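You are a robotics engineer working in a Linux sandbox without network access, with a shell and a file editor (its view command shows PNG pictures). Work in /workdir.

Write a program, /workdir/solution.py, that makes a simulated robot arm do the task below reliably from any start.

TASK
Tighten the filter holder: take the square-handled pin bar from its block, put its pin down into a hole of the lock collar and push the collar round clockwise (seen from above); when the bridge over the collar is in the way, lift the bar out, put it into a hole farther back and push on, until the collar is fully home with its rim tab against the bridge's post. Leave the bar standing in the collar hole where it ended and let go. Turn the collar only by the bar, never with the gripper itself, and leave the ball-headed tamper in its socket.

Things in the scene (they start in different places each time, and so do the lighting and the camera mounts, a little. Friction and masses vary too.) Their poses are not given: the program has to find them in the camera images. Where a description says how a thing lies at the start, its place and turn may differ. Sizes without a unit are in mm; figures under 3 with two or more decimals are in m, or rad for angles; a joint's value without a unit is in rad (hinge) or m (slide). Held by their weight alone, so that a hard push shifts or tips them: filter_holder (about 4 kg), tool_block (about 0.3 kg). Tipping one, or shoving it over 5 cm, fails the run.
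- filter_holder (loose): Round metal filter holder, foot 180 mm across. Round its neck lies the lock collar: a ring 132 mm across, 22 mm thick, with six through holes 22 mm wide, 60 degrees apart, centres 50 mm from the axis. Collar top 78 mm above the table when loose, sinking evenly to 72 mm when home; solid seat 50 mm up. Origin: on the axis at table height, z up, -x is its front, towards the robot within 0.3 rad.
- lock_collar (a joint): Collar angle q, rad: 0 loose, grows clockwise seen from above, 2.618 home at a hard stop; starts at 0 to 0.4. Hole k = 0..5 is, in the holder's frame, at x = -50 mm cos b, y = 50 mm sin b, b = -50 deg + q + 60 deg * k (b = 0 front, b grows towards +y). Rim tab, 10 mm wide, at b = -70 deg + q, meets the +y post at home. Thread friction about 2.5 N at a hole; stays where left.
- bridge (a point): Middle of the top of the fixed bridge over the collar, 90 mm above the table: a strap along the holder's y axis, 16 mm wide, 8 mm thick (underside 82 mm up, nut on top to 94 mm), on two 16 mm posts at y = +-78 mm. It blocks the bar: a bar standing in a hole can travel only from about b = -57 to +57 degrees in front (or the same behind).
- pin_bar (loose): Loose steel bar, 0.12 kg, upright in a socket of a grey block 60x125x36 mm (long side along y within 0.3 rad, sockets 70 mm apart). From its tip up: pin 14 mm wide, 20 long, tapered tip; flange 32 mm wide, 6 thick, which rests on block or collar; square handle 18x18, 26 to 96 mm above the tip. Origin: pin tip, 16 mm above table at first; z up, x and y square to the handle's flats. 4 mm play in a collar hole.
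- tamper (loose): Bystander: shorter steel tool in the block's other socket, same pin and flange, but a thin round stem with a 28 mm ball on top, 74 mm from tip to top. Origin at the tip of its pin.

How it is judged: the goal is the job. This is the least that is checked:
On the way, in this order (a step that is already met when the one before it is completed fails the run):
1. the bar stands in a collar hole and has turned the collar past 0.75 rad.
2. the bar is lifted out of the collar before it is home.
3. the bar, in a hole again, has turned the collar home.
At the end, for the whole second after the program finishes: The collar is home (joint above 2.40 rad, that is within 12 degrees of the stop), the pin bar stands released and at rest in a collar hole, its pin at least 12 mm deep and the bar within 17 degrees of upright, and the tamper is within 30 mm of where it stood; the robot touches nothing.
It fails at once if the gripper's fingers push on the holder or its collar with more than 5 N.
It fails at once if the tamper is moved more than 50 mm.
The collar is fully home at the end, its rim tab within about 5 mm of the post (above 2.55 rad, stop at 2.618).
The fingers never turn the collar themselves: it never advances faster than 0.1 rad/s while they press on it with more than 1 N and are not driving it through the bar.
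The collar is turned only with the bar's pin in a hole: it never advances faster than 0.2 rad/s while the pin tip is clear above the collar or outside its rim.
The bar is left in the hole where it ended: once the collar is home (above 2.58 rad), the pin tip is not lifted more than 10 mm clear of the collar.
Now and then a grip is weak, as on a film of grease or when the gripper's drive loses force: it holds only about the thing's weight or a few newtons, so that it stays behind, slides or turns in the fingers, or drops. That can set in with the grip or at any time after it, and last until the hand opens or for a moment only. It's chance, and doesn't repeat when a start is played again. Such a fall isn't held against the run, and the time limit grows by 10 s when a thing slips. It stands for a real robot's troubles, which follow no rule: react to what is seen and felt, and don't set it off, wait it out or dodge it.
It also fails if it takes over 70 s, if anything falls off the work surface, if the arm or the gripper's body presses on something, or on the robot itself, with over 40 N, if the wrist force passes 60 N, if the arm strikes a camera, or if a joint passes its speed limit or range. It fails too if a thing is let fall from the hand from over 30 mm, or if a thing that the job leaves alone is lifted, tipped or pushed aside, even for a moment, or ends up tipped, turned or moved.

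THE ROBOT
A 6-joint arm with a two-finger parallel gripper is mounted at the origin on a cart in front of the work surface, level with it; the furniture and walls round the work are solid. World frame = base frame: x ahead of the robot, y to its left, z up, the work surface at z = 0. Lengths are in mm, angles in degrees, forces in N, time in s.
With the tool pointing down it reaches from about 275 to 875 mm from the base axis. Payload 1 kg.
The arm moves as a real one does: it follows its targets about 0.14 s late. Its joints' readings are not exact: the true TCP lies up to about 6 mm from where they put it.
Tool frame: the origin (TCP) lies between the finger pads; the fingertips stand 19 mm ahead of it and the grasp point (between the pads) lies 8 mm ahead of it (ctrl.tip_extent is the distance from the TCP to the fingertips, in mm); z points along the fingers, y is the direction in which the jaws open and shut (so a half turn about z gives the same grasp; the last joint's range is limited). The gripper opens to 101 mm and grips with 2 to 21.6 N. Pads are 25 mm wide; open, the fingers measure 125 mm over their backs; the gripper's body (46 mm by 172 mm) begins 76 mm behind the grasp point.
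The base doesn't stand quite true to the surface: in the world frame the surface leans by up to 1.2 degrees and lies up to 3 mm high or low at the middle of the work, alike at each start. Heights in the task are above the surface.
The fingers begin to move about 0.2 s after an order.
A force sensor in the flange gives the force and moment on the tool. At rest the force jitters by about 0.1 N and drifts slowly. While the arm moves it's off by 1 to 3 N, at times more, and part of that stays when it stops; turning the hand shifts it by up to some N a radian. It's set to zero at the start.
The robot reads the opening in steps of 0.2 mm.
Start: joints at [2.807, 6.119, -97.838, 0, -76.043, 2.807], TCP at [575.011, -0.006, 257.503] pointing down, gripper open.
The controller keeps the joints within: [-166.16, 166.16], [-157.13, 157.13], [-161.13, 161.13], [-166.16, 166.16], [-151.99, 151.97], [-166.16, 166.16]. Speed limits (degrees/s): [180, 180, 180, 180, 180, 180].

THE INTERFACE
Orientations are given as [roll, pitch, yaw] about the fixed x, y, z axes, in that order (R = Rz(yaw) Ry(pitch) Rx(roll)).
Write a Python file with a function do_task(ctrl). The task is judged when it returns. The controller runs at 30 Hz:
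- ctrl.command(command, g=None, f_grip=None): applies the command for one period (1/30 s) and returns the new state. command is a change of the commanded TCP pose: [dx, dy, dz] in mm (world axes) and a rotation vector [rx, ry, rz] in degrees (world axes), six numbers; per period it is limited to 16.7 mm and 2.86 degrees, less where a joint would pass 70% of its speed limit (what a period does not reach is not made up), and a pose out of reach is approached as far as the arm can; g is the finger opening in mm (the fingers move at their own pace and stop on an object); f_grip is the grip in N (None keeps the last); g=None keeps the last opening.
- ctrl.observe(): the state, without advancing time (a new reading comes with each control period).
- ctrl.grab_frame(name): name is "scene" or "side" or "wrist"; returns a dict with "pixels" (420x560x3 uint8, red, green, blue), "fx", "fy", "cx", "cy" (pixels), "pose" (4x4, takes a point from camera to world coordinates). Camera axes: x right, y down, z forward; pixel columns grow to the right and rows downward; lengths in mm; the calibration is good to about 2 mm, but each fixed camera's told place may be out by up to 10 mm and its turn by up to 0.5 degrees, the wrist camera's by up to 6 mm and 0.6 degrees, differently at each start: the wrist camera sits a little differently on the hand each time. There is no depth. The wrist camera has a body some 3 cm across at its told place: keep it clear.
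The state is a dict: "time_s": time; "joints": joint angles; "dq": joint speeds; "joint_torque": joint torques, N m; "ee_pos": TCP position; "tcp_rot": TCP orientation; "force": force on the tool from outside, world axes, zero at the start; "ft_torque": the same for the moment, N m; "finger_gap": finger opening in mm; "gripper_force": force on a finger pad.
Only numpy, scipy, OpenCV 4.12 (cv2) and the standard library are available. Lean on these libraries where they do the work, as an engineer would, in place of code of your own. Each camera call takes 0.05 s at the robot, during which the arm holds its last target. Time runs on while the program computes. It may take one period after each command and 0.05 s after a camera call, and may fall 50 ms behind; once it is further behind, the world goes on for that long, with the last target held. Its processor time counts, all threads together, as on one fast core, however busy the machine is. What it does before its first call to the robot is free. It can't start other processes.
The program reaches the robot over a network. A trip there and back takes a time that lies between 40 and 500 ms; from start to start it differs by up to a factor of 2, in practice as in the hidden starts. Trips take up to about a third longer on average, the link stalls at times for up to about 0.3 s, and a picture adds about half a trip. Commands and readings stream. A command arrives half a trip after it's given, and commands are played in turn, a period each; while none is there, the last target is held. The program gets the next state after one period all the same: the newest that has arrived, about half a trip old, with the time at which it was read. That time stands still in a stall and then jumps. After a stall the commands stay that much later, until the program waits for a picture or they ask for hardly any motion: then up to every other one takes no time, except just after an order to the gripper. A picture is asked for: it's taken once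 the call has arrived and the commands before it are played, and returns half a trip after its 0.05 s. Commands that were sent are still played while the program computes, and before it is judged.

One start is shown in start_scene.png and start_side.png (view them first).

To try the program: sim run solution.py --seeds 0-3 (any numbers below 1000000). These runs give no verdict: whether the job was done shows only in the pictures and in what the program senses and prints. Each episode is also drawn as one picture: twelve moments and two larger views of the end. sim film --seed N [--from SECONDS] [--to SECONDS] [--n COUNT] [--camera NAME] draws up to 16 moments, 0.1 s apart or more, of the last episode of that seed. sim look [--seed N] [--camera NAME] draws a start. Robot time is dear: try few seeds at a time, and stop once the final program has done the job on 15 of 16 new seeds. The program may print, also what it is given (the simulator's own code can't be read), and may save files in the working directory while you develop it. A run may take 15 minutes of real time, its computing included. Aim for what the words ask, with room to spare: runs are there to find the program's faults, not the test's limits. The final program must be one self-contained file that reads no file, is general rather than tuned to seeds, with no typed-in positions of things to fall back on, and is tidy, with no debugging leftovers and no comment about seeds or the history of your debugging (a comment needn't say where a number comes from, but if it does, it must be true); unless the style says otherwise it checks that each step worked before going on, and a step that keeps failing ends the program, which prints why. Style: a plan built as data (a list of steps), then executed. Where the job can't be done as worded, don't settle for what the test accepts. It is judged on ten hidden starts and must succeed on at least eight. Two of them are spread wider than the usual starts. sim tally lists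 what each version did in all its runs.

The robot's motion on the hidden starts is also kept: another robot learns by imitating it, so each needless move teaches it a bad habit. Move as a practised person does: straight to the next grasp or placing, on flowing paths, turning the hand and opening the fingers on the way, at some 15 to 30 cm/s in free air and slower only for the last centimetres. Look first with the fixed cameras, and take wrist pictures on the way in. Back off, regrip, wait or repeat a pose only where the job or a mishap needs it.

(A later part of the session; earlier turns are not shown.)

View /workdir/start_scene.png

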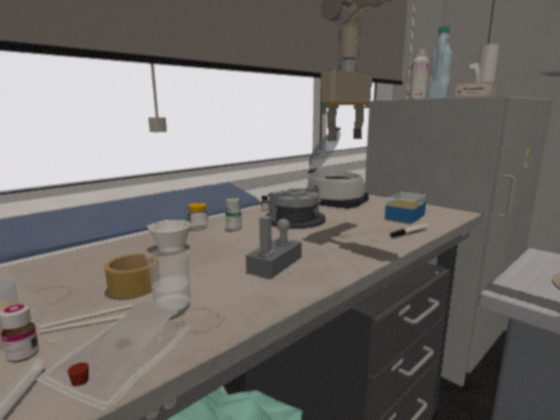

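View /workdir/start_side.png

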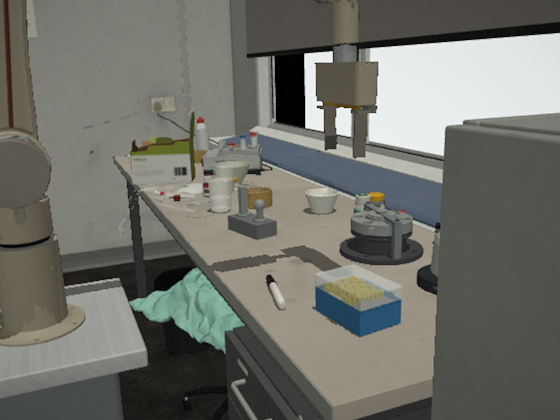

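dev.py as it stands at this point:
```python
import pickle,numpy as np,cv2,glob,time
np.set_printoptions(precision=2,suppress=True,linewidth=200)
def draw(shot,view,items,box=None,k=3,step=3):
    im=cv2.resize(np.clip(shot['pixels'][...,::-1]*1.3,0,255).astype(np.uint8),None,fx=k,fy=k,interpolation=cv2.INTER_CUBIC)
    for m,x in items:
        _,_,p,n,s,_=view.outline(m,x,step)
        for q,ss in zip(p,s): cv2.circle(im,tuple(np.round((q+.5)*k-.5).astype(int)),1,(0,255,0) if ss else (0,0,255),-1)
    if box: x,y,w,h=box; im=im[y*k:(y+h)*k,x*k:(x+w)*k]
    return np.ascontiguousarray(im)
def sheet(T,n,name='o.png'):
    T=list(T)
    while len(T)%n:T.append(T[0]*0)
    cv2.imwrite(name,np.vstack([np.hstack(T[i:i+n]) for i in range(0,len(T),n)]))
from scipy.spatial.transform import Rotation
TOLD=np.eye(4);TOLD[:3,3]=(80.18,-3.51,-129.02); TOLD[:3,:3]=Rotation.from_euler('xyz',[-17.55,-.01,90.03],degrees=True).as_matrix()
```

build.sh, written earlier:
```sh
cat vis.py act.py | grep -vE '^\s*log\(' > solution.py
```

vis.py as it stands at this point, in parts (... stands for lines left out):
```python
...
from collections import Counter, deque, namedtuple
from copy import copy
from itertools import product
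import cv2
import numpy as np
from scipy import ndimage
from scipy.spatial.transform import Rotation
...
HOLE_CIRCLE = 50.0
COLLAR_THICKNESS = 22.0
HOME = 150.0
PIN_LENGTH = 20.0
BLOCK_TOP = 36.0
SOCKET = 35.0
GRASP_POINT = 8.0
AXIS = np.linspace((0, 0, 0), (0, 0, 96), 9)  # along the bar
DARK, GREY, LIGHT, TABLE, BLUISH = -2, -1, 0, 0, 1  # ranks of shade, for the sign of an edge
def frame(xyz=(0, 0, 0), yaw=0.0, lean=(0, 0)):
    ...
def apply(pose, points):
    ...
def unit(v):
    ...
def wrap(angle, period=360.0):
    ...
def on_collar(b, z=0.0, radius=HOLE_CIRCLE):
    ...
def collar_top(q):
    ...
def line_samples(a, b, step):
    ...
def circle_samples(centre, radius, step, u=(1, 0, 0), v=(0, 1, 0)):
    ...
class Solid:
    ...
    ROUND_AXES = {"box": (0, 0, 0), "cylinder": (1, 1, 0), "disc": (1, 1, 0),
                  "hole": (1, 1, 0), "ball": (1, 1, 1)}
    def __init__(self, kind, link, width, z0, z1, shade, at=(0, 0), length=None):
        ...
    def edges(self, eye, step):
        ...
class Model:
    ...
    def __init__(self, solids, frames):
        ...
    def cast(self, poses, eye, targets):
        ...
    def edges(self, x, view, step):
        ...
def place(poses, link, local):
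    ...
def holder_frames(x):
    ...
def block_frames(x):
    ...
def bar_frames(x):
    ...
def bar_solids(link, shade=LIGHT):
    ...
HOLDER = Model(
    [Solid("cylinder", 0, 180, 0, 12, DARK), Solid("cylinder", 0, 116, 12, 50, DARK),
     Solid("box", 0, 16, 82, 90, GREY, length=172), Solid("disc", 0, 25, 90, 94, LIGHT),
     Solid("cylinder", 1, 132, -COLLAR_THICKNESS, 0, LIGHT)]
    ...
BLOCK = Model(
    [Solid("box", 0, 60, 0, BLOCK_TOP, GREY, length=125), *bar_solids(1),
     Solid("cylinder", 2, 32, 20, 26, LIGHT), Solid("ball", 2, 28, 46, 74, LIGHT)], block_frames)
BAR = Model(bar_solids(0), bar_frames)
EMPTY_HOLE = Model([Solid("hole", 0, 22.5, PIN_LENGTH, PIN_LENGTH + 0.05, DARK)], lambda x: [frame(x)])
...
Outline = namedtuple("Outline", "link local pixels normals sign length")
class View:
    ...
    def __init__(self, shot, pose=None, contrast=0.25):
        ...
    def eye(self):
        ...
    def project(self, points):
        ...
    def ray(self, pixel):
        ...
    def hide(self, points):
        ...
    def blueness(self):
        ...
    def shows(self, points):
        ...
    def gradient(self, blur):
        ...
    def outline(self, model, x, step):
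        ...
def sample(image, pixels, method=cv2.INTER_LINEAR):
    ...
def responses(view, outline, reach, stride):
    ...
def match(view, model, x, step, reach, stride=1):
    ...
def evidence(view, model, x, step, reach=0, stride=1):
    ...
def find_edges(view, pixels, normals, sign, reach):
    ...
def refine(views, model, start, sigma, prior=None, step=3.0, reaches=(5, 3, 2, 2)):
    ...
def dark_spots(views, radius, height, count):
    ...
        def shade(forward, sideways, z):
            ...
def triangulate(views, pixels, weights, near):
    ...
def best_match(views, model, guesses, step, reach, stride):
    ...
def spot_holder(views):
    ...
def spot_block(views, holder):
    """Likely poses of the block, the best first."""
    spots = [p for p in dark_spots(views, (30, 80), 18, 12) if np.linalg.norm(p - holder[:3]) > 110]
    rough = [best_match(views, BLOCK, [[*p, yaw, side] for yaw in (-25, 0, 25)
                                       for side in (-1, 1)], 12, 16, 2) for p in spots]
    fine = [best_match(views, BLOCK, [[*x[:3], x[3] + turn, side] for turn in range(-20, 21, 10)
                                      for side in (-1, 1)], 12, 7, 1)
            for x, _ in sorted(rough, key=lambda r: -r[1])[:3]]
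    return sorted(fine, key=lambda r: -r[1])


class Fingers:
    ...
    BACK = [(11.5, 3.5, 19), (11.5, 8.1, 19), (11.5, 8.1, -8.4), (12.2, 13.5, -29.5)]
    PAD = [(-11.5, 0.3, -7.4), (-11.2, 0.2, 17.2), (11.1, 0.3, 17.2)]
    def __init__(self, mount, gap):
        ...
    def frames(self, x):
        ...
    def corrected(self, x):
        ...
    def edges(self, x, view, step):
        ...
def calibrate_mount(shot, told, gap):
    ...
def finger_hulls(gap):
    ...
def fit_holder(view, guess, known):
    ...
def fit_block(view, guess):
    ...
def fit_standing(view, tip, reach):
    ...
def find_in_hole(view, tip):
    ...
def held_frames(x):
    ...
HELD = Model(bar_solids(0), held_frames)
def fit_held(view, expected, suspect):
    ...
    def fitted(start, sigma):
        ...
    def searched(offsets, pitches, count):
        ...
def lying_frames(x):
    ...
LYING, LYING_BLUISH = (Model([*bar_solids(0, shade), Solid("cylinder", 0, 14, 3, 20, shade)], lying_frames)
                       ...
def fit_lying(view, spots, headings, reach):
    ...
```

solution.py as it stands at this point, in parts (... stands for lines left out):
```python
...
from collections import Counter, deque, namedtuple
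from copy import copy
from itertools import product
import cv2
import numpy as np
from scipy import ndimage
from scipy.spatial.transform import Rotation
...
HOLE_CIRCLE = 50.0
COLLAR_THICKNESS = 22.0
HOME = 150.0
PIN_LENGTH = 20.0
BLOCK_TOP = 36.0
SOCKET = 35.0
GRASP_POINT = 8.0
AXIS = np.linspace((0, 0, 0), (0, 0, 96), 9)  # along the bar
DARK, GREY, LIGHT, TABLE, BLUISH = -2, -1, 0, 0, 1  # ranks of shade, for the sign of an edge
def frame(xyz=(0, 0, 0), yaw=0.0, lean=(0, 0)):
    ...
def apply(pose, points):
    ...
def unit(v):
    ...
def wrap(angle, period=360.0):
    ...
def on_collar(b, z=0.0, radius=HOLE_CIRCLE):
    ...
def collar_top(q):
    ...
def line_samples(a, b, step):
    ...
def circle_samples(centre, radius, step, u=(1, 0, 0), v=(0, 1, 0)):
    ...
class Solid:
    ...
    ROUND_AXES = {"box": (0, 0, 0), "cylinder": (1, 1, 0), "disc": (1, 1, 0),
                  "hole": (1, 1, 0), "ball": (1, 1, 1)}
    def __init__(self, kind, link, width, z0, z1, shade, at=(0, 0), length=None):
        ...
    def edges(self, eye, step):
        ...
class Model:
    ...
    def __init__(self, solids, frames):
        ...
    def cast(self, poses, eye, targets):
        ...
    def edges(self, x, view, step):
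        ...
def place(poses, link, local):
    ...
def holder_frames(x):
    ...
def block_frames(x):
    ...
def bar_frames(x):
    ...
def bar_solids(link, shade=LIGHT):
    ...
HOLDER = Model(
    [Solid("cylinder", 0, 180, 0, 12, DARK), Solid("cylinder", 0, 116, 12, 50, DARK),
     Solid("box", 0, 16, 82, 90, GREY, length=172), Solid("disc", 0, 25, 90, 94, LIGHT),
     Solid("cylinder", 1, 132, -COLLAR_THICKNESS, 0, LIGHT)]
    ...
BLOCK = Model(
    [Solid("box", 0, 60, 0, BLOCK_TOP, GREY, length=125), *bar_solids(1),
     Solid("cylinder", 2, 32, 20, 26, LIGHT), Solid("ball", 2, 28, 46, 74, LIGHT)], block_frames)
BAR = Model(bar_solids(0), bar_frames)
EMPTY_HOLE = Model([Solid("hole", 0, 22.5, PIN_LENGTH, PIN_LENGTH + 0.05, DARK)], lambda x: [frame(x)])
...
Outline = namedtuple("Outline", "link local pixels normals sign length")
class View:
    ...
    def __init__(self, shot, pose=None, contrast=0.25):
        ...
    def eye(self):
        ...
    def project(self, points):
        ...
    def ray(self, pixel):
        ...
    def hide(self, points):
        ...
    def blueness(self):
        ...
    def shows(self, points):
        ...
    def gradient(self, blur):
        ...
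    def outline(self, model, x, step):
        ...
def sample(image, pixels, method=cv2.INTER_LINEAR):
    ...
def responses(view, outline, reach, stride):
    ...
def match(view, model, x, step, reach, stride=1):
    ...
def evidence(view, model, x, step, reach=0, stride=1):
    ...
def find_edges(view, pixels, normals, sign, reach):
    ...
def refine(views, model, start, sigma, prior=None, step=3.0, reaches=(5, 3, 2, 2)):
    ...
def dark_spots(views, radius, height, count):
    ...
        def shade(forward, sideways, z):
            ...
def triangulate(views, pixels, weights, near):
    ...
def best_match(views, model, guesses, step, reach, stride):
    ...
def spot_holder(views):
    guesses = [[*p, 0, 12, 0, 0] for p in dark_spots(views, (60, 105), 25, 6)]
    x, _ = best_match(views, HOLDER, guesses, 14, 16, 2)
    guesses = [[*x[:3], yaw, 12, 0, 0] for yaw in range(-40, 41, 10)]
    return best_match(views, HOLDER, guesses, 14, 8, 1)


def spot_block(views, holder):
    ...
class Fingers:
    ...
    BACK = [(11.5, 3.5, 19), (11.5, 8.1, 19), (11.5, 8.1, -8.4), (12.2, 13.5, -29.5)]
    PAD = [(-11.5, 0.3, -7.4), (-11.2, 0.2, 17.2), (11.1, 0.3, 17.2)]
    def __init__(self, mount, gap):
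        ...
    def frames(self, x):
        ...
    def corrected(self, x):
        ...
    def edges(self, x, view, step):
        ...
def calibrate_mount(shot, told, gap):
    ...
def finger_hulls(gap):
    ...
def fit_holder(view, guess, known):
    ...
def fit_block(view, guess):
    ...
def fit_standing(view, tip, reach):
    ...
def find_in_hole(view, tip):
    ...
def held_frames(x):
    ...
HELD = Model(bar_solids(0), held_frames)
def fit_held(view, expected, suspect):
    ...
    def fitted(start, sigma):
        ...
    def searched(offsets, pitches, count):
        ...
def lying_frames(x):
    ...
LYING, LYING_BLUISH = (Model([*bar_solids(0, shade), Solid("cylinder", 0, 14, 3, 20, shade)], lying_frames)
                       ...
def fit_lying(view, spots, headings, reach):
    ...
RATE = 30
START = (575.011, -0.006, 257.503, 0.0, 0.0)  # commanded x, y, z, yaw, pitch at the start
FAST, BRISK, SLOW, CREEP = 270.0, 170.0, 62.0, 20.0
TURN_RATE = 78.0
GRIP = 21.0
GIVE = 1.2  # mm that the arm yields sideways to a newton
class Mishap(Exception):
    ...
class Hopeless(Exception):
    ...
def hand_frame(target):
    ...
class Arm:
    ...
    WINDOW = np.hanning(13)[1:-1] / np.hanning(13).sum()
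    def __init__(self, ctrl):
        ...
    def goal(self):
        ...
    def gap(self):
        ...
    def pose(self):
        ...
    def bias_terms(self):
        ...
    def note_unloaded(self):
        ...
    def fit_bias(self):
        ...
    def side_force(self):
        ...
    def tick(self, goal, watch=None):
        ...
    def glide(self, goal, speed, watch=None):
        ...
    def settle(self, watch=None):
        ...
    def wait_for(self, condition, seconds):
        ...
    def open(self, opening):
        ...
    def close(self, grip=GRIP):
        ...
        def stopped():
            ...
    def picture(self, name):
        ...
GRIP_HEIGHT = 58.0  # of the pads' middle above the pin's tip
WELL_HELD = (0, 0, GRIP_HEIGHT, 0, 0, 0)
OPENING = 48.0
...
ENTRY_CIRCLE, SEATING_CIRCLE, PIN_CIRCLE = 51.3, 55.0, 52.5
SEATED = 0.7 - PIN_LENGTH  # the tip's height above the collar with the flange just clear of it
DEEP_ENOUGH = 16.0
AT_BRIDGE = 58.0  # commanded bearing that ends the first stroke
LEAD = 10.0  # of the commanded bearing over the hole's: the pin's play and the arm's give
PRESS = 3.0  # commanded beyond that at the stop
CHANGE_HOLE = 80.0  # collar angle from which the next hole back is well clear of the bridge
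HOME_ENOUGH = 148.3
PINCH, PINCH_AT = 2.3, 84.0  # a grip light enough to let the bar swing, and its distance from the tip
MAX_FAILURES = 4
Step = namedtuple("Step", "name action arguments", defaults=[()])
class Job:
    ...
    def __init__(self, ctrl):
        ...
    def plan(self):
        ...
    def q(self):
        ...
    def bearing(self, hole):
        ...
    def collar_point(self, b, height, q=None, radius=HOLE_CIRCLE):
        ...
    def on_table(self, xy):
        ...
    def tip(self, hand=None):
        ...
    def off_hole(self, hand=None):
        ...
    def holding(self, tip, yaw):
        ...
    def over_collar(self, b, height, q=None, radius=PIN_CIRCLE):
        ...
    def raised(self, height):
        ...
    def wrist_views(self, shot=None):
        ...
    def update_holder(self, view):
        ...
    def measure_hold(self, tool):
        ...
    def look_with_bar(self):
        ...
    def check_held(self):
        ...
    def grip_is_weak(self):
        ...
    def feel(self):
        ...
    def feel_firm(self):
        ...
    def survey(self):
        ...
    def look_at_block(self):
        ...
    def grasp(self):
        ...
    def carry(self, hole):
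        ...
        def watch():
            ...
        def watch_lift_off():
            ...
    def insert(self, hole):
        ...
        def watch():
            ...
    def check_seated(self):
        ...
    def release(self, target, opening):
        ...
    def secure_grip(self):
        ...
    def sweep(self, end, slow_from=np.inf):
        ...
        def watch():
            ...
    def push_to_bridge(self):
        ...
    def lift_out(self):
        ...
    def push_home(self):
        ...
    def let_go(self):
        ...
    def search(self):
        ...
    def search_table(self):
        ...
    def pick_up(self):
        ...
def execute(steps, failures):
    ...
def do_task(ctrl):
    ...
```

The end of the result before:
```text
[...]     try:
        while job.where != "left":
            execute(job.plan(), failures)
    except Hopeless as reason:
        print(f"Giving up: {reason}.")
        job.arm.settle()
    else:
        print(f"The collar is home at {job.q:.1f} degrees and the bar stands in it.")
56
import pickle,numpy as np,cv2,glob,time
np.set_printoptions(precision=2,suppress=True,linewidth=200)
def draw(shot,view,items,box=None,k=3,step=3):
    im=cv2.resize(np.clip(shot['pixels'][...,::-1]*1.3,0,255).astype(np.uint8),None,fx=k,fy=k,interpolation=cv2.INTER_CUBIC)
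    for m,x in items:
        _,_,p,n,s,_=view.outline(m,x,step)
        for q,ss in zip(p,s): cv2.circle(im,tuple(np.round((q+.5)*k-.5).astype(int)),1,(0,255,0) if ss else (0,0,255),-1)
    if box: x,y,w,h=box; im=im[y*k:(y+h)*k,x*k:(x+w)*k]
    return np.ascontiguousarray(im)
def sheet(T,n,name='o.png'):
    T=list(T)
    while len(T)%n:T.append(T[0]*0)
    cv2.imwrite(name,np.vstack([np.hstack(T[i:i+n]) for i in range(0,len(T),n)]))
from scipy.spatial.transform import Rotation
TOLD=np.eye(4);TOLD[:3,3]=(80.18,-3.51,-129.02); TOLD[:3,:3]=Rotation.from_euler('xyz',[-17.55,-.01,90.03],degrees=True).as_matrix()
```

```bash
cd /workdir && cp vis.py vis_old.py && python3 - <<'E'
s=open('vis.py').read()
old=s[s.index("    rough = [best_match(views, BLOCK"):s.index("    return sorted(fine")]
new='''    rough = [best_match(views, BLOCK, [[*p, yaw, side] for yaw in range(-75, 76, 25)
                                       for side in (-1, 1)], 12, 16, 2) for p in spots]
    fine = [best_match(views, BLOCK, [[*x[:3], x[3] + turn, side] for turn in range(-20, 21, 10)
                                      for side in (-1, 1)], 12, 7, 1)
            for x, _ in sorted(rough, key=lambda r: -r[1])[:3]]
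'''
open('vis.py','w').write(s.replace(old,new))
E
cat > cmp.py <<'E'
import pickle,glob,time,numpy as np,vis,vis_old
from multiprocessing import Pool
np.set_printoptions(precision=0,suppress=True,linewidth=200)
def f(p):
    d=pickle.load(open(p,'rb'))
    try:
        sh=[d['scene'],d['side']] if isinstance(d,dict) else [d[1][0][1],d[1][1][1]]
    except Exception as e: return p+' skip'
    out=p
    for m in (vis_old,vis):
        v=[m.View(s) for s in sh]; h,hs=m.spot_holder(v); t=time.process_time(); b=m.spot_block(v,h); t=time.process_time()-t
        if m is vis_old: out+=f' H{h[:4]} {hs:.2f}'
        out+=f' | {b[0][0]} {b[0][1]:.2f} 2nd {b[1][1]:.2f} t{t:.2f}'
    return out
with Pool(4) as P:
    for o in P.map(f,sorted(glob.glob('d/*.pkl'))): print(o)
E
OMP_NUM_THREADS=1 python3 cmp.py
```

```text
d/e0.pkl H[680. 154.   0. -20.] 0.44 | [568. 379.  -0.   0.   1.] 0.29 2nd 0.16 t0.26 | [568. 379.  -0.   0.   1.] 0.29 2nd 0.16 t0.48
d/p0.pkl H[675. 114.  -0.  20.] 0.40 | [507. 269.  -0. -25.  -1.] 0.48 2nd 0.28 t0.29 | [507. 269.  -0. -25.  -1.] 0.48 2nd 0.28 t0.53
d/p1.pkl H[529. 100.   0. -10.] 0.42 | [580. 315.  -0.   0.   1.] 0.42 2nd 0.40 t0.30 | [580. 315.  -0.   0.   1.] 0.42 2nd 0.40 t0.49
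d/p2.pkl H[519. 100.   0.   0.] 0.46 | [430. 423.  -0.   0.   1.] 0.48 2nd 0.30 t0.26 | [430. 423.  -0.   0.   1.] 0.48 2nd 0.30 t0.49
d/p3.pkl H[680. 146.   0. -20.] 0.40 | [569. 384.  -0.   0.   1.] 0.45 2nd 0.45 t0.24 | [569. 384.  -0.   0.   1.] 0.45 2nd 0.45 t0.45
d/r1437_478.pkl H[577.  24.   0.   0.] 0.35 | [456. 336.   0.  15.   1.] 0.43 2nd 0.25 t0.25 | [456. 336.   0.  15.   1.] 0.43 2nd 0.17 t0.49
d/r16751_507.pkl H[628.  89.   0.  10.] 0.40 | [574. 389.  -0.  10.  -1.] 0.51 2nd 0.27 t0.25 | [574. 389.  -0.  10.  -1.] 0.51 2nd 0.27 t0.46
d/r16782_432.pkl H[680. 146.   0. -20.] 0.40 | [569. 384.  -0.   0.   1.] 0.45 2nd 0.45 t0.24 | [569. 384.  -0.   0.   1.] 0.45 2nd 0.45 t0.46
d/r16782_574.pkl H[680. 146.   0. -20.] 0.40 | [569. 384.  -0.   0.   1.] 0.45 2nd 0.45 t0.25 | [569. 384.  -0.   0.   1.] 0.45 2nd 0.45 t0.46
d/r2479_447.pkl H[519. 100.   0.   0.] 0.46 | [430. 423.  -0.   0.   1.] 0.48 2nd 0.30 t0.26 | [430. 423.  -0.   0.   1.] 0.48 2nd 0.30 t0.47
d/r27049_469.pkl H[545.  24.  -0.  10.] 0.35 | [633. 282.  -0. -10.  -1.] 0.34 2nd 0.31 t0.25 | [633. 282.  -0. -10.  -1.] 0.34 2nd 0.31 t0.46
d/r28006_425.pkl H[584.  13.   0.   0.] 0.34 | [652. 264.   0. -15.   1.] 0.38 2nd 0.24 t0.22 | [652. 264.   0. -15.   1.] 0.38 2nd 0.20 t0.43
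d/r28006_515.pkl H[584.  13.   0.   0.] 0.34 | [652. 264.   0. -15.   1.] 0.38 2nd 0.24 t0.22 | [652. 264.   0. -15.   1.] 0.38 2nd 0.20 t0.41
d/r39587_227.pkl H[548.  -4.   0. -10.] 0.37 | [534. 411.   0.  10.  -1.] 0.44 2nd 0.23 t0.23 | [534. 411.   0.  10.  -1.] 0.44 2nd 0.23 t0.43
d/r42921_735.pkl H[543.  -8.  -0.   0.] 0.39 | [486. 240.  -0. -10.   1.] 0.49 2nd 0.29 t0.25 | [486. 240.  -0. -10.   1.] 0.49 2nd 0.29 t0.46
d/r46862_440.pkl H[645.  56.   0. -20.] 0.36 | [491. 307.   0.   0.  -1.] 0.36 2nd 0.23 t0.24 | [491. 307.   0.   0.  -1.] 0.36 2nd 0.23 t0.45
d/r48822_437.pkl H[580. 115.   0.   0.] 0.35 | [412. 344.   0.  35.   1.] 0.43 2nd 0.29 t0.22 | [412. 344.   0.  35.   1.] 0.43 2nd 0.29 t0.42
d/r48822_546.pkl H[580. 115.   0.   0.] 0.35 | [412. 344.   0.  35.   1.] 0.43 2nd 0.29 t0.23 | [412. 344.   0.  35.   1.] 0.43 2nd 0.29 t0.42
d/r49139_1953.pkl H[620.  68.   0. -10.] 0.44 | [595. 301.   0. -10.  -1.] 0.45 2nd 0.27 t0.23 | [595. 301.   0. -10.  -1.] 0.45 2nd 0.25 t0.43
d/r49139_531.pkl H[620.  68.   0. -10.] 0.44 | [595. 301.   0. -10.  -1.] 0.45 2nd 0.27 t0.23 | [595. 301.   0. -10.  -1.] 0.45 2nd 0.25 t0.43
d/r49139_748.pkl H[620.  68.   0. -10.] 0.44 | [595. 301.   0. -10.  -1.] 0.45 2nd 0.27 t0.24 | [595. 301.   0. -10.  -1.] 0.45 2nd 0.25 t0.42
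d/r56566_412.pkl H[636.   7.   0.  10.] 0.40 | [506. 206.   0. -25.   1.] 0.46 2nd 0.27 t0.25 | [506. 206.   0. -25.   1.] 0.46 2nd 0.27 t0.46
d/r5721_548.pkl H[688. 151.  -0. -20.] 0.40 | [487. 225.  -0.  15.  -1.] 0.47 2nd 0.26 t0.23 | [487. 225.  -0.  15.  -1.] 0.47 2nd 0.26 t0.46
d/r69423_411.pkl H[675. 114.  -0.  20.] 0.40 | [507. 269.  -0. -25.  -1.] 0.48 2nd 0.28 t0.25 | [507. 269.  -0. -25.  -1.] 0.48 2nd 0.28 t0.45
d/r69423_418.pkl H[675. 114.  -0.  20.] 0.40 | [507. 269.  -0. -25.  -1.] 0.48 2nd 0.28 t0.25 | [507. 269.  -0. -25.  -1.] 0.48 2nd 0.28 t0.47
d/r70450_148.pkl H[701.  33.   0. -20.] 0.38 | [518. 327.  -0. -10.  -1.] 0.48 2nd 0.26 t0.26 | [518. 327.  -0. -10.  -1.] 0.48 2nd 0.26 t0.47
d/r7134_437.pkl H[615. 100.   0. -10.] 0.43 | [380. 425.  -0.  10.  -1.] 0.51 2nd 0.30 t0.24 | [380. 425.  -0.  10.  -1.] 0.51 2nd 0.30 t0.43
d/r72712_429.pkl H[696. 120.   0.  10.] 0.38 | [501. 385.  -0. -10.  -1.] 0.46 2nd 0.25 t0.25 | [501. 385.  -0. -10.  -1.] 0.46 2nd 0.25 t0.46
d/r76079_435.pkl H[675. 201.   0. -10.] 0.48 | [507. 425.   0. -25.   1.] 0.49 2nd 0.31 t0.25 | [507. 425.   0. -25.   1.] 0.49 2nd 0.31 t0.46
d/r76079_726.pkl H[675. 201.   0. -10.] 0.48 | [507. 425.   0. -25.   1.] 0.49 2nd 0.31 t0.25 | [507. 425.   0. -25.   1.] 0.49 2nd 0.31 t0.47
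d/r79672_411.pkl H[674.  63.   0. -10.] 0.34 | [619. 319.   0.   0.  -1.] 0.43 2nd 0.29 t0.28 | [619. 319.   0.   0.  -1.] 0.43 2nd 0.29 t0.51
d/r8372_440.pkl H[466. 135.  -0. -10.] 0.44 | [535. 330.  -0.  10.  -1.] 0.35 2nd 0.28 t0.28 | [535. 330.  -0.  10.  -1.] 0.35 2nd 0.22 t0.48
d/r84877_309.pkl H[548. 218.   0. -10.] 0.45 | [371. 250.  -0.  10.  -1.] 0.45 2nd 0.28 t0.25 | [371. 250.  -0.  10.  -1.] 0.45 2nd 0.28 t0.47
d/r84877_400.pkl H[548. 218.   0. -10.] 0.45 | [371. 250.  -0.  10.  -1.] 0.45 2nd 0.28 t0.25 | [371. 250.  -0.  10.  -1.] 0.45 2nd 0.28 t0.46
d/r84877_486.pkl H[548. 218.   0. -10.] 0.45 | [371. 250.  -0.  10.  -1.] 0.45 2nd 0.28 t0.24 | [371. 250.  -0.  10.  -1.] 0.45 2nd 0.28 t0.46
d/r907_450.pkl H[637.   2.   0.  10.] 0.45 | [491. 394.  -0.  15.   1.] 0.41 2nd 0.30 t0.25 | [491. 394.  -0.  15.   1.] 0.41 2nd 0.30 t0.46
d/r93247_482.pkl H[633. 101.  -0. -10.] 0.39 | [397. 301.  -0. -15.   1.] 0.45 2nd 0.31 t0.24 | [397. 301.  -0. -15.   1.] 0.45 2nd 0.31 t0.46
d/r93538_461.pkl H[634. 113.   0. -10.] 0.47 | [474. 419.  -0.  10.  -1.] 0.51 2nd 0.29 t0.25 | [474. 419.  -0.  10.  -1.] 0.51 2nd 0.29 t0.45
d/r95588_416.pkl H[529. 100.   0. -10.] 0.42 | [580. 315.  -0.   0.   1.] 0.42 2nd 0.40 t0.24 | [580. 315.  -0.   0.   1.] 0.42 2nd 0.40 t0.45
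d/s14764.pkl H[628.  53.   0. -10.] 0.40 | [648. 254.   0. -15.  -1.] 0.39 2nd 0.29 t0.22 | [648. 254.   0. -15.  -1.] 0.39 2nd 0.29 t0.44
d/s18685.pkl H[539. 106.  -0.   0.] 0.38 | [436. 277.  -0.  25.  -1.] 0.48 2nd 0.30 t0.25 | [436. 277.  -0.  25.  -1.] 0.48 2nd 0.30 t0.48
d/s28006.pkl H[584.  13.   0.   0.] 0.34 | [652. 264.   0. -15.   1.] 0.38 2nd 0.24 t0.24 | [652. 264.   0. -15.   1.] 0.38 2nd 0.20 t0.43
d/s46862.pkl H[645.  56.   0. -20.] 0.36 | [491. 307.   0.   0.  -1.] 0.36 2nd 0.23 t0.24 | [491. 307.   0.   0.  -1.] 0.36 2nd 0.23 t0.47
d/s56566.pkl H[636.   7.   0.  10.] 0.40 | [506. 206.   0. -25.   1.] 0.46 2nd 0.27 t0.25 | [506. 206.   0. -25.   1.] 0.46 2nd 0.27 t0.50
d/s61269.pkl H[685. 171.   0. -20.] 0.43 | [621. 366.  -0.  10.  -1.] 0.51 2nd 0.32 t0.29 | [621. 366.  -0.  10.  -1.] 0.51 2nd 0.32 t0.49
d/s64517.pkl H[661.  83.   0. -20.] 0.40 | [554. 366.  -0.   0.  -1.] 0.55 2nd 0.52 t0.26 | [554. 366.  -0.   0.  -1.] 0.55 2nd 0.52 t0.51
d/s70450.pkl H[701.  33.   0. -20.] 0.38 | [518. 327.  -0. -10.  -1.] 0.48 2nd 0.26 t0.27 | [518. 327.  -0. -10.  -1.] 0.48 2nd 0.26 t0.51
d/s7134.pkl H[615. 100.   0. -10.] 0.43 | [380. 425.  -0.  10.  -1.] 0.51 2nd 0.30 t0.25 | [380. 425.  -0.  10.  -1.] 0.51 2nd 0.30 t0.49
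d/s72712.pkl H[696. 120.   0.  10.] 0.38 | [501. 385.  -0. -10.  -1.] 0.46 2nd 0.25 t0.25 | [501. 385.  -0. -10.  -1.] 0.46 2nd 0.25 t0.46
d/s76079.pkl H[675. 201.   0. -10.] 0.48 | [507. 425.   0. -25.   1.] 0.49 2nd 0.31 t0.25 | [507. 425.   0. -25.   1.] 0.49 2nd 0.31 t0.45
d/s79672.pkl H[674.  63.   0. -10.] 0.34 | [619. 319.   0.   0.  -1.] 0.43 2nd 0.29 t0.22 | [619. 319.   0.   0.  -1.] 0.43 2nd 0.29 t0.43
d/s84877.pkl H[548. 218.   0. -10.] 0.45 | [371. 250.  -0.  10.  -1.] 0.45 2nd 0.28 t0.24 | [371. 250.  -0.  10.  -1.] 0.45 2nd 0.28 t0.45
d/s8906.pkl H[623.  47.   0.   0.] 0.42 | [469. 437.  -0.  25.  -1.] 0.48 2nd 0.27 t0.23 | [469. 437.  -0.  25.  -1.] 0.48 2nd 0.27 t0.43
d/s907.pkl H[637.   2.   0.  10.] 0.45 | [491. 394.  -0.  15.   1.] 0.41 2nd 0.30 t0.26 | [491. 394.  -0.  15.   1.] 0.41 2nd 0.30 t0.47
d/s93538.pkl H[634. 113.   0. -10.] 0.47 | [474. 419.  -0.  10.  -1.] 0.51 2nd 0.29 t0.23 | [474. 419.  -0.  10.  -1.] 0.51 2nd 0.29 t0.44
d/s96421.pkl H[516. 108.   0.   0.] 0.33 | [ 522. -195.   -0.  -35.    1.] 0.21 2nd 0.20 t0.24 | [528. 402.   0.  40.   1.] 0.33 2nd 0.23 t0.42
```

```bash
cd /workdir && OMP_NUM_THREADS=1 python3 - <<'E'
from dev import *
import vis
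d=pickle.load(open('d/s96421.pkl','rb'))
sh=[d['scene'],d['side']];v=[vis.View(s) for s in sh]
h,hs=vis.spot_holder(v);b=vis.spot_block(v,h);print(h,hs,b)
T=[]
for s,w in zip(sh,v):
    c=w.project(b[0][0][:3]).astype(int); x,y=np.clip(c-[90,90],0,[380,270])
    T+= [draw(s,w,[],(x,y,180,150),4),draw(s,w,[(vis.BLOCK,b[0][0]),(vis.HOLDER,h)],(x,y,180,150),4)]
sheet(T,2)
E
```

View /workdir/o.png

```text
[516.25 108.25   0.     0.    12.     0.     0.  ] 0.3293048682444767 [(array([527.71, 402.37,   0.  ,  40.  ,   1.  ]), 0.33453125988050214), (array([ 507.99, -204.38,   -0.  ,  -85.  ,   -1.  ]), 0.22826147150254966), (array([214.1 , 101.51,  -0.  ,  85.  ,   1.  ]), 0.17194581345253637)]
```

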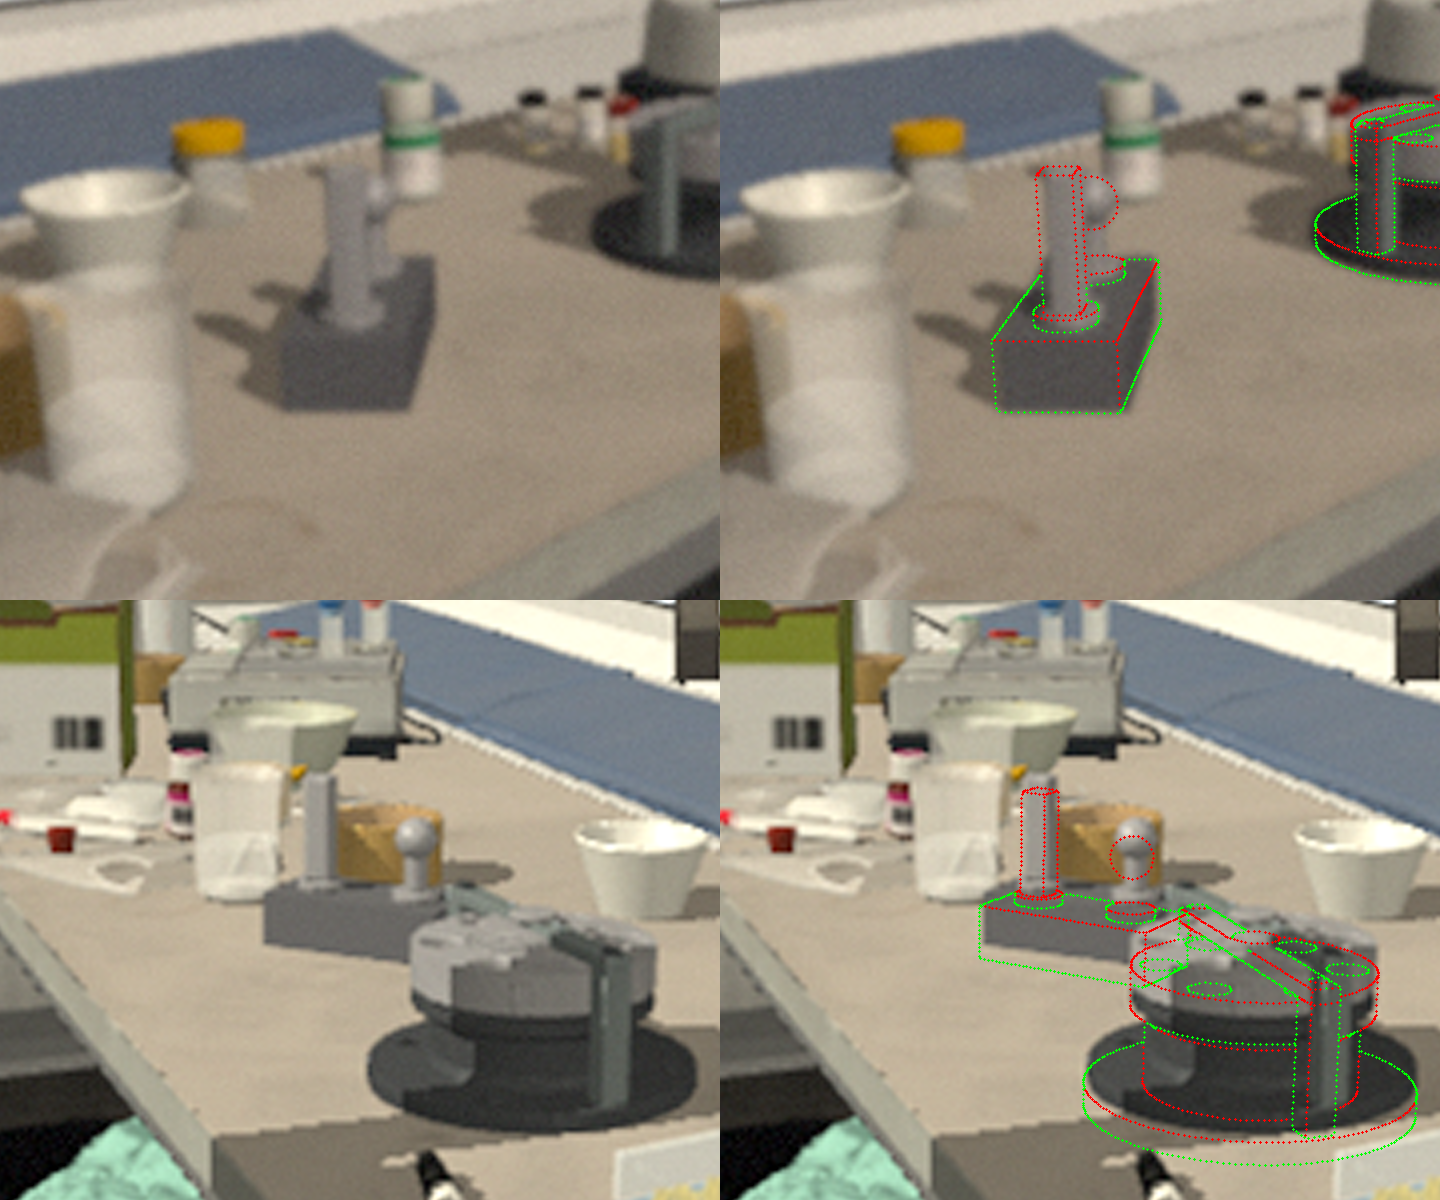

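```bash
cd /workdir && sed -i 's/for yaw in range(-40, 41, 10)\]/for yaw in range(-60, 61, 10)]/' vis.py && OMP_NUM_THREADS=1 python3 - <<'E'
import pickle,glob,numpy as np,vis,vis_old
bad=0
for p in sorted(glob.glob('d/*.pkl')):
    d=pickle.load(open(p,'rb'))
    sh=[d['scene'],d['side']] if isinstance(d,dict) else [d[1][0][1],d[1][1][1]]
    a=vis_old.spot_holder([vis_old.View(s) for s in sh])[0]; b=vis.spot_holder([vis.View(s) for s in sh])[0]
    if np.abs(a-b).max()>1e-6: print(p,a,b); bad+=1
print('changed',bad)
E
sh build.sh && python3 -m pyflakes solution.py; sim run solution.py --seeds 111
```

```text
changed 0
seed 111: ran (20.02 s, 1.41 s of it while the program computed)
  peaks (forces smoothed over 0.04 s; joint_speed as a share of its limit): {'wrist_N': 7.39, 'joint_speed': 0.46}
  printed:
    The collar is home at 150.1 degrees and the bar stands in it.
seed 111 drawn, picture: /workdir/pics/film_74_111.png
1 run
```

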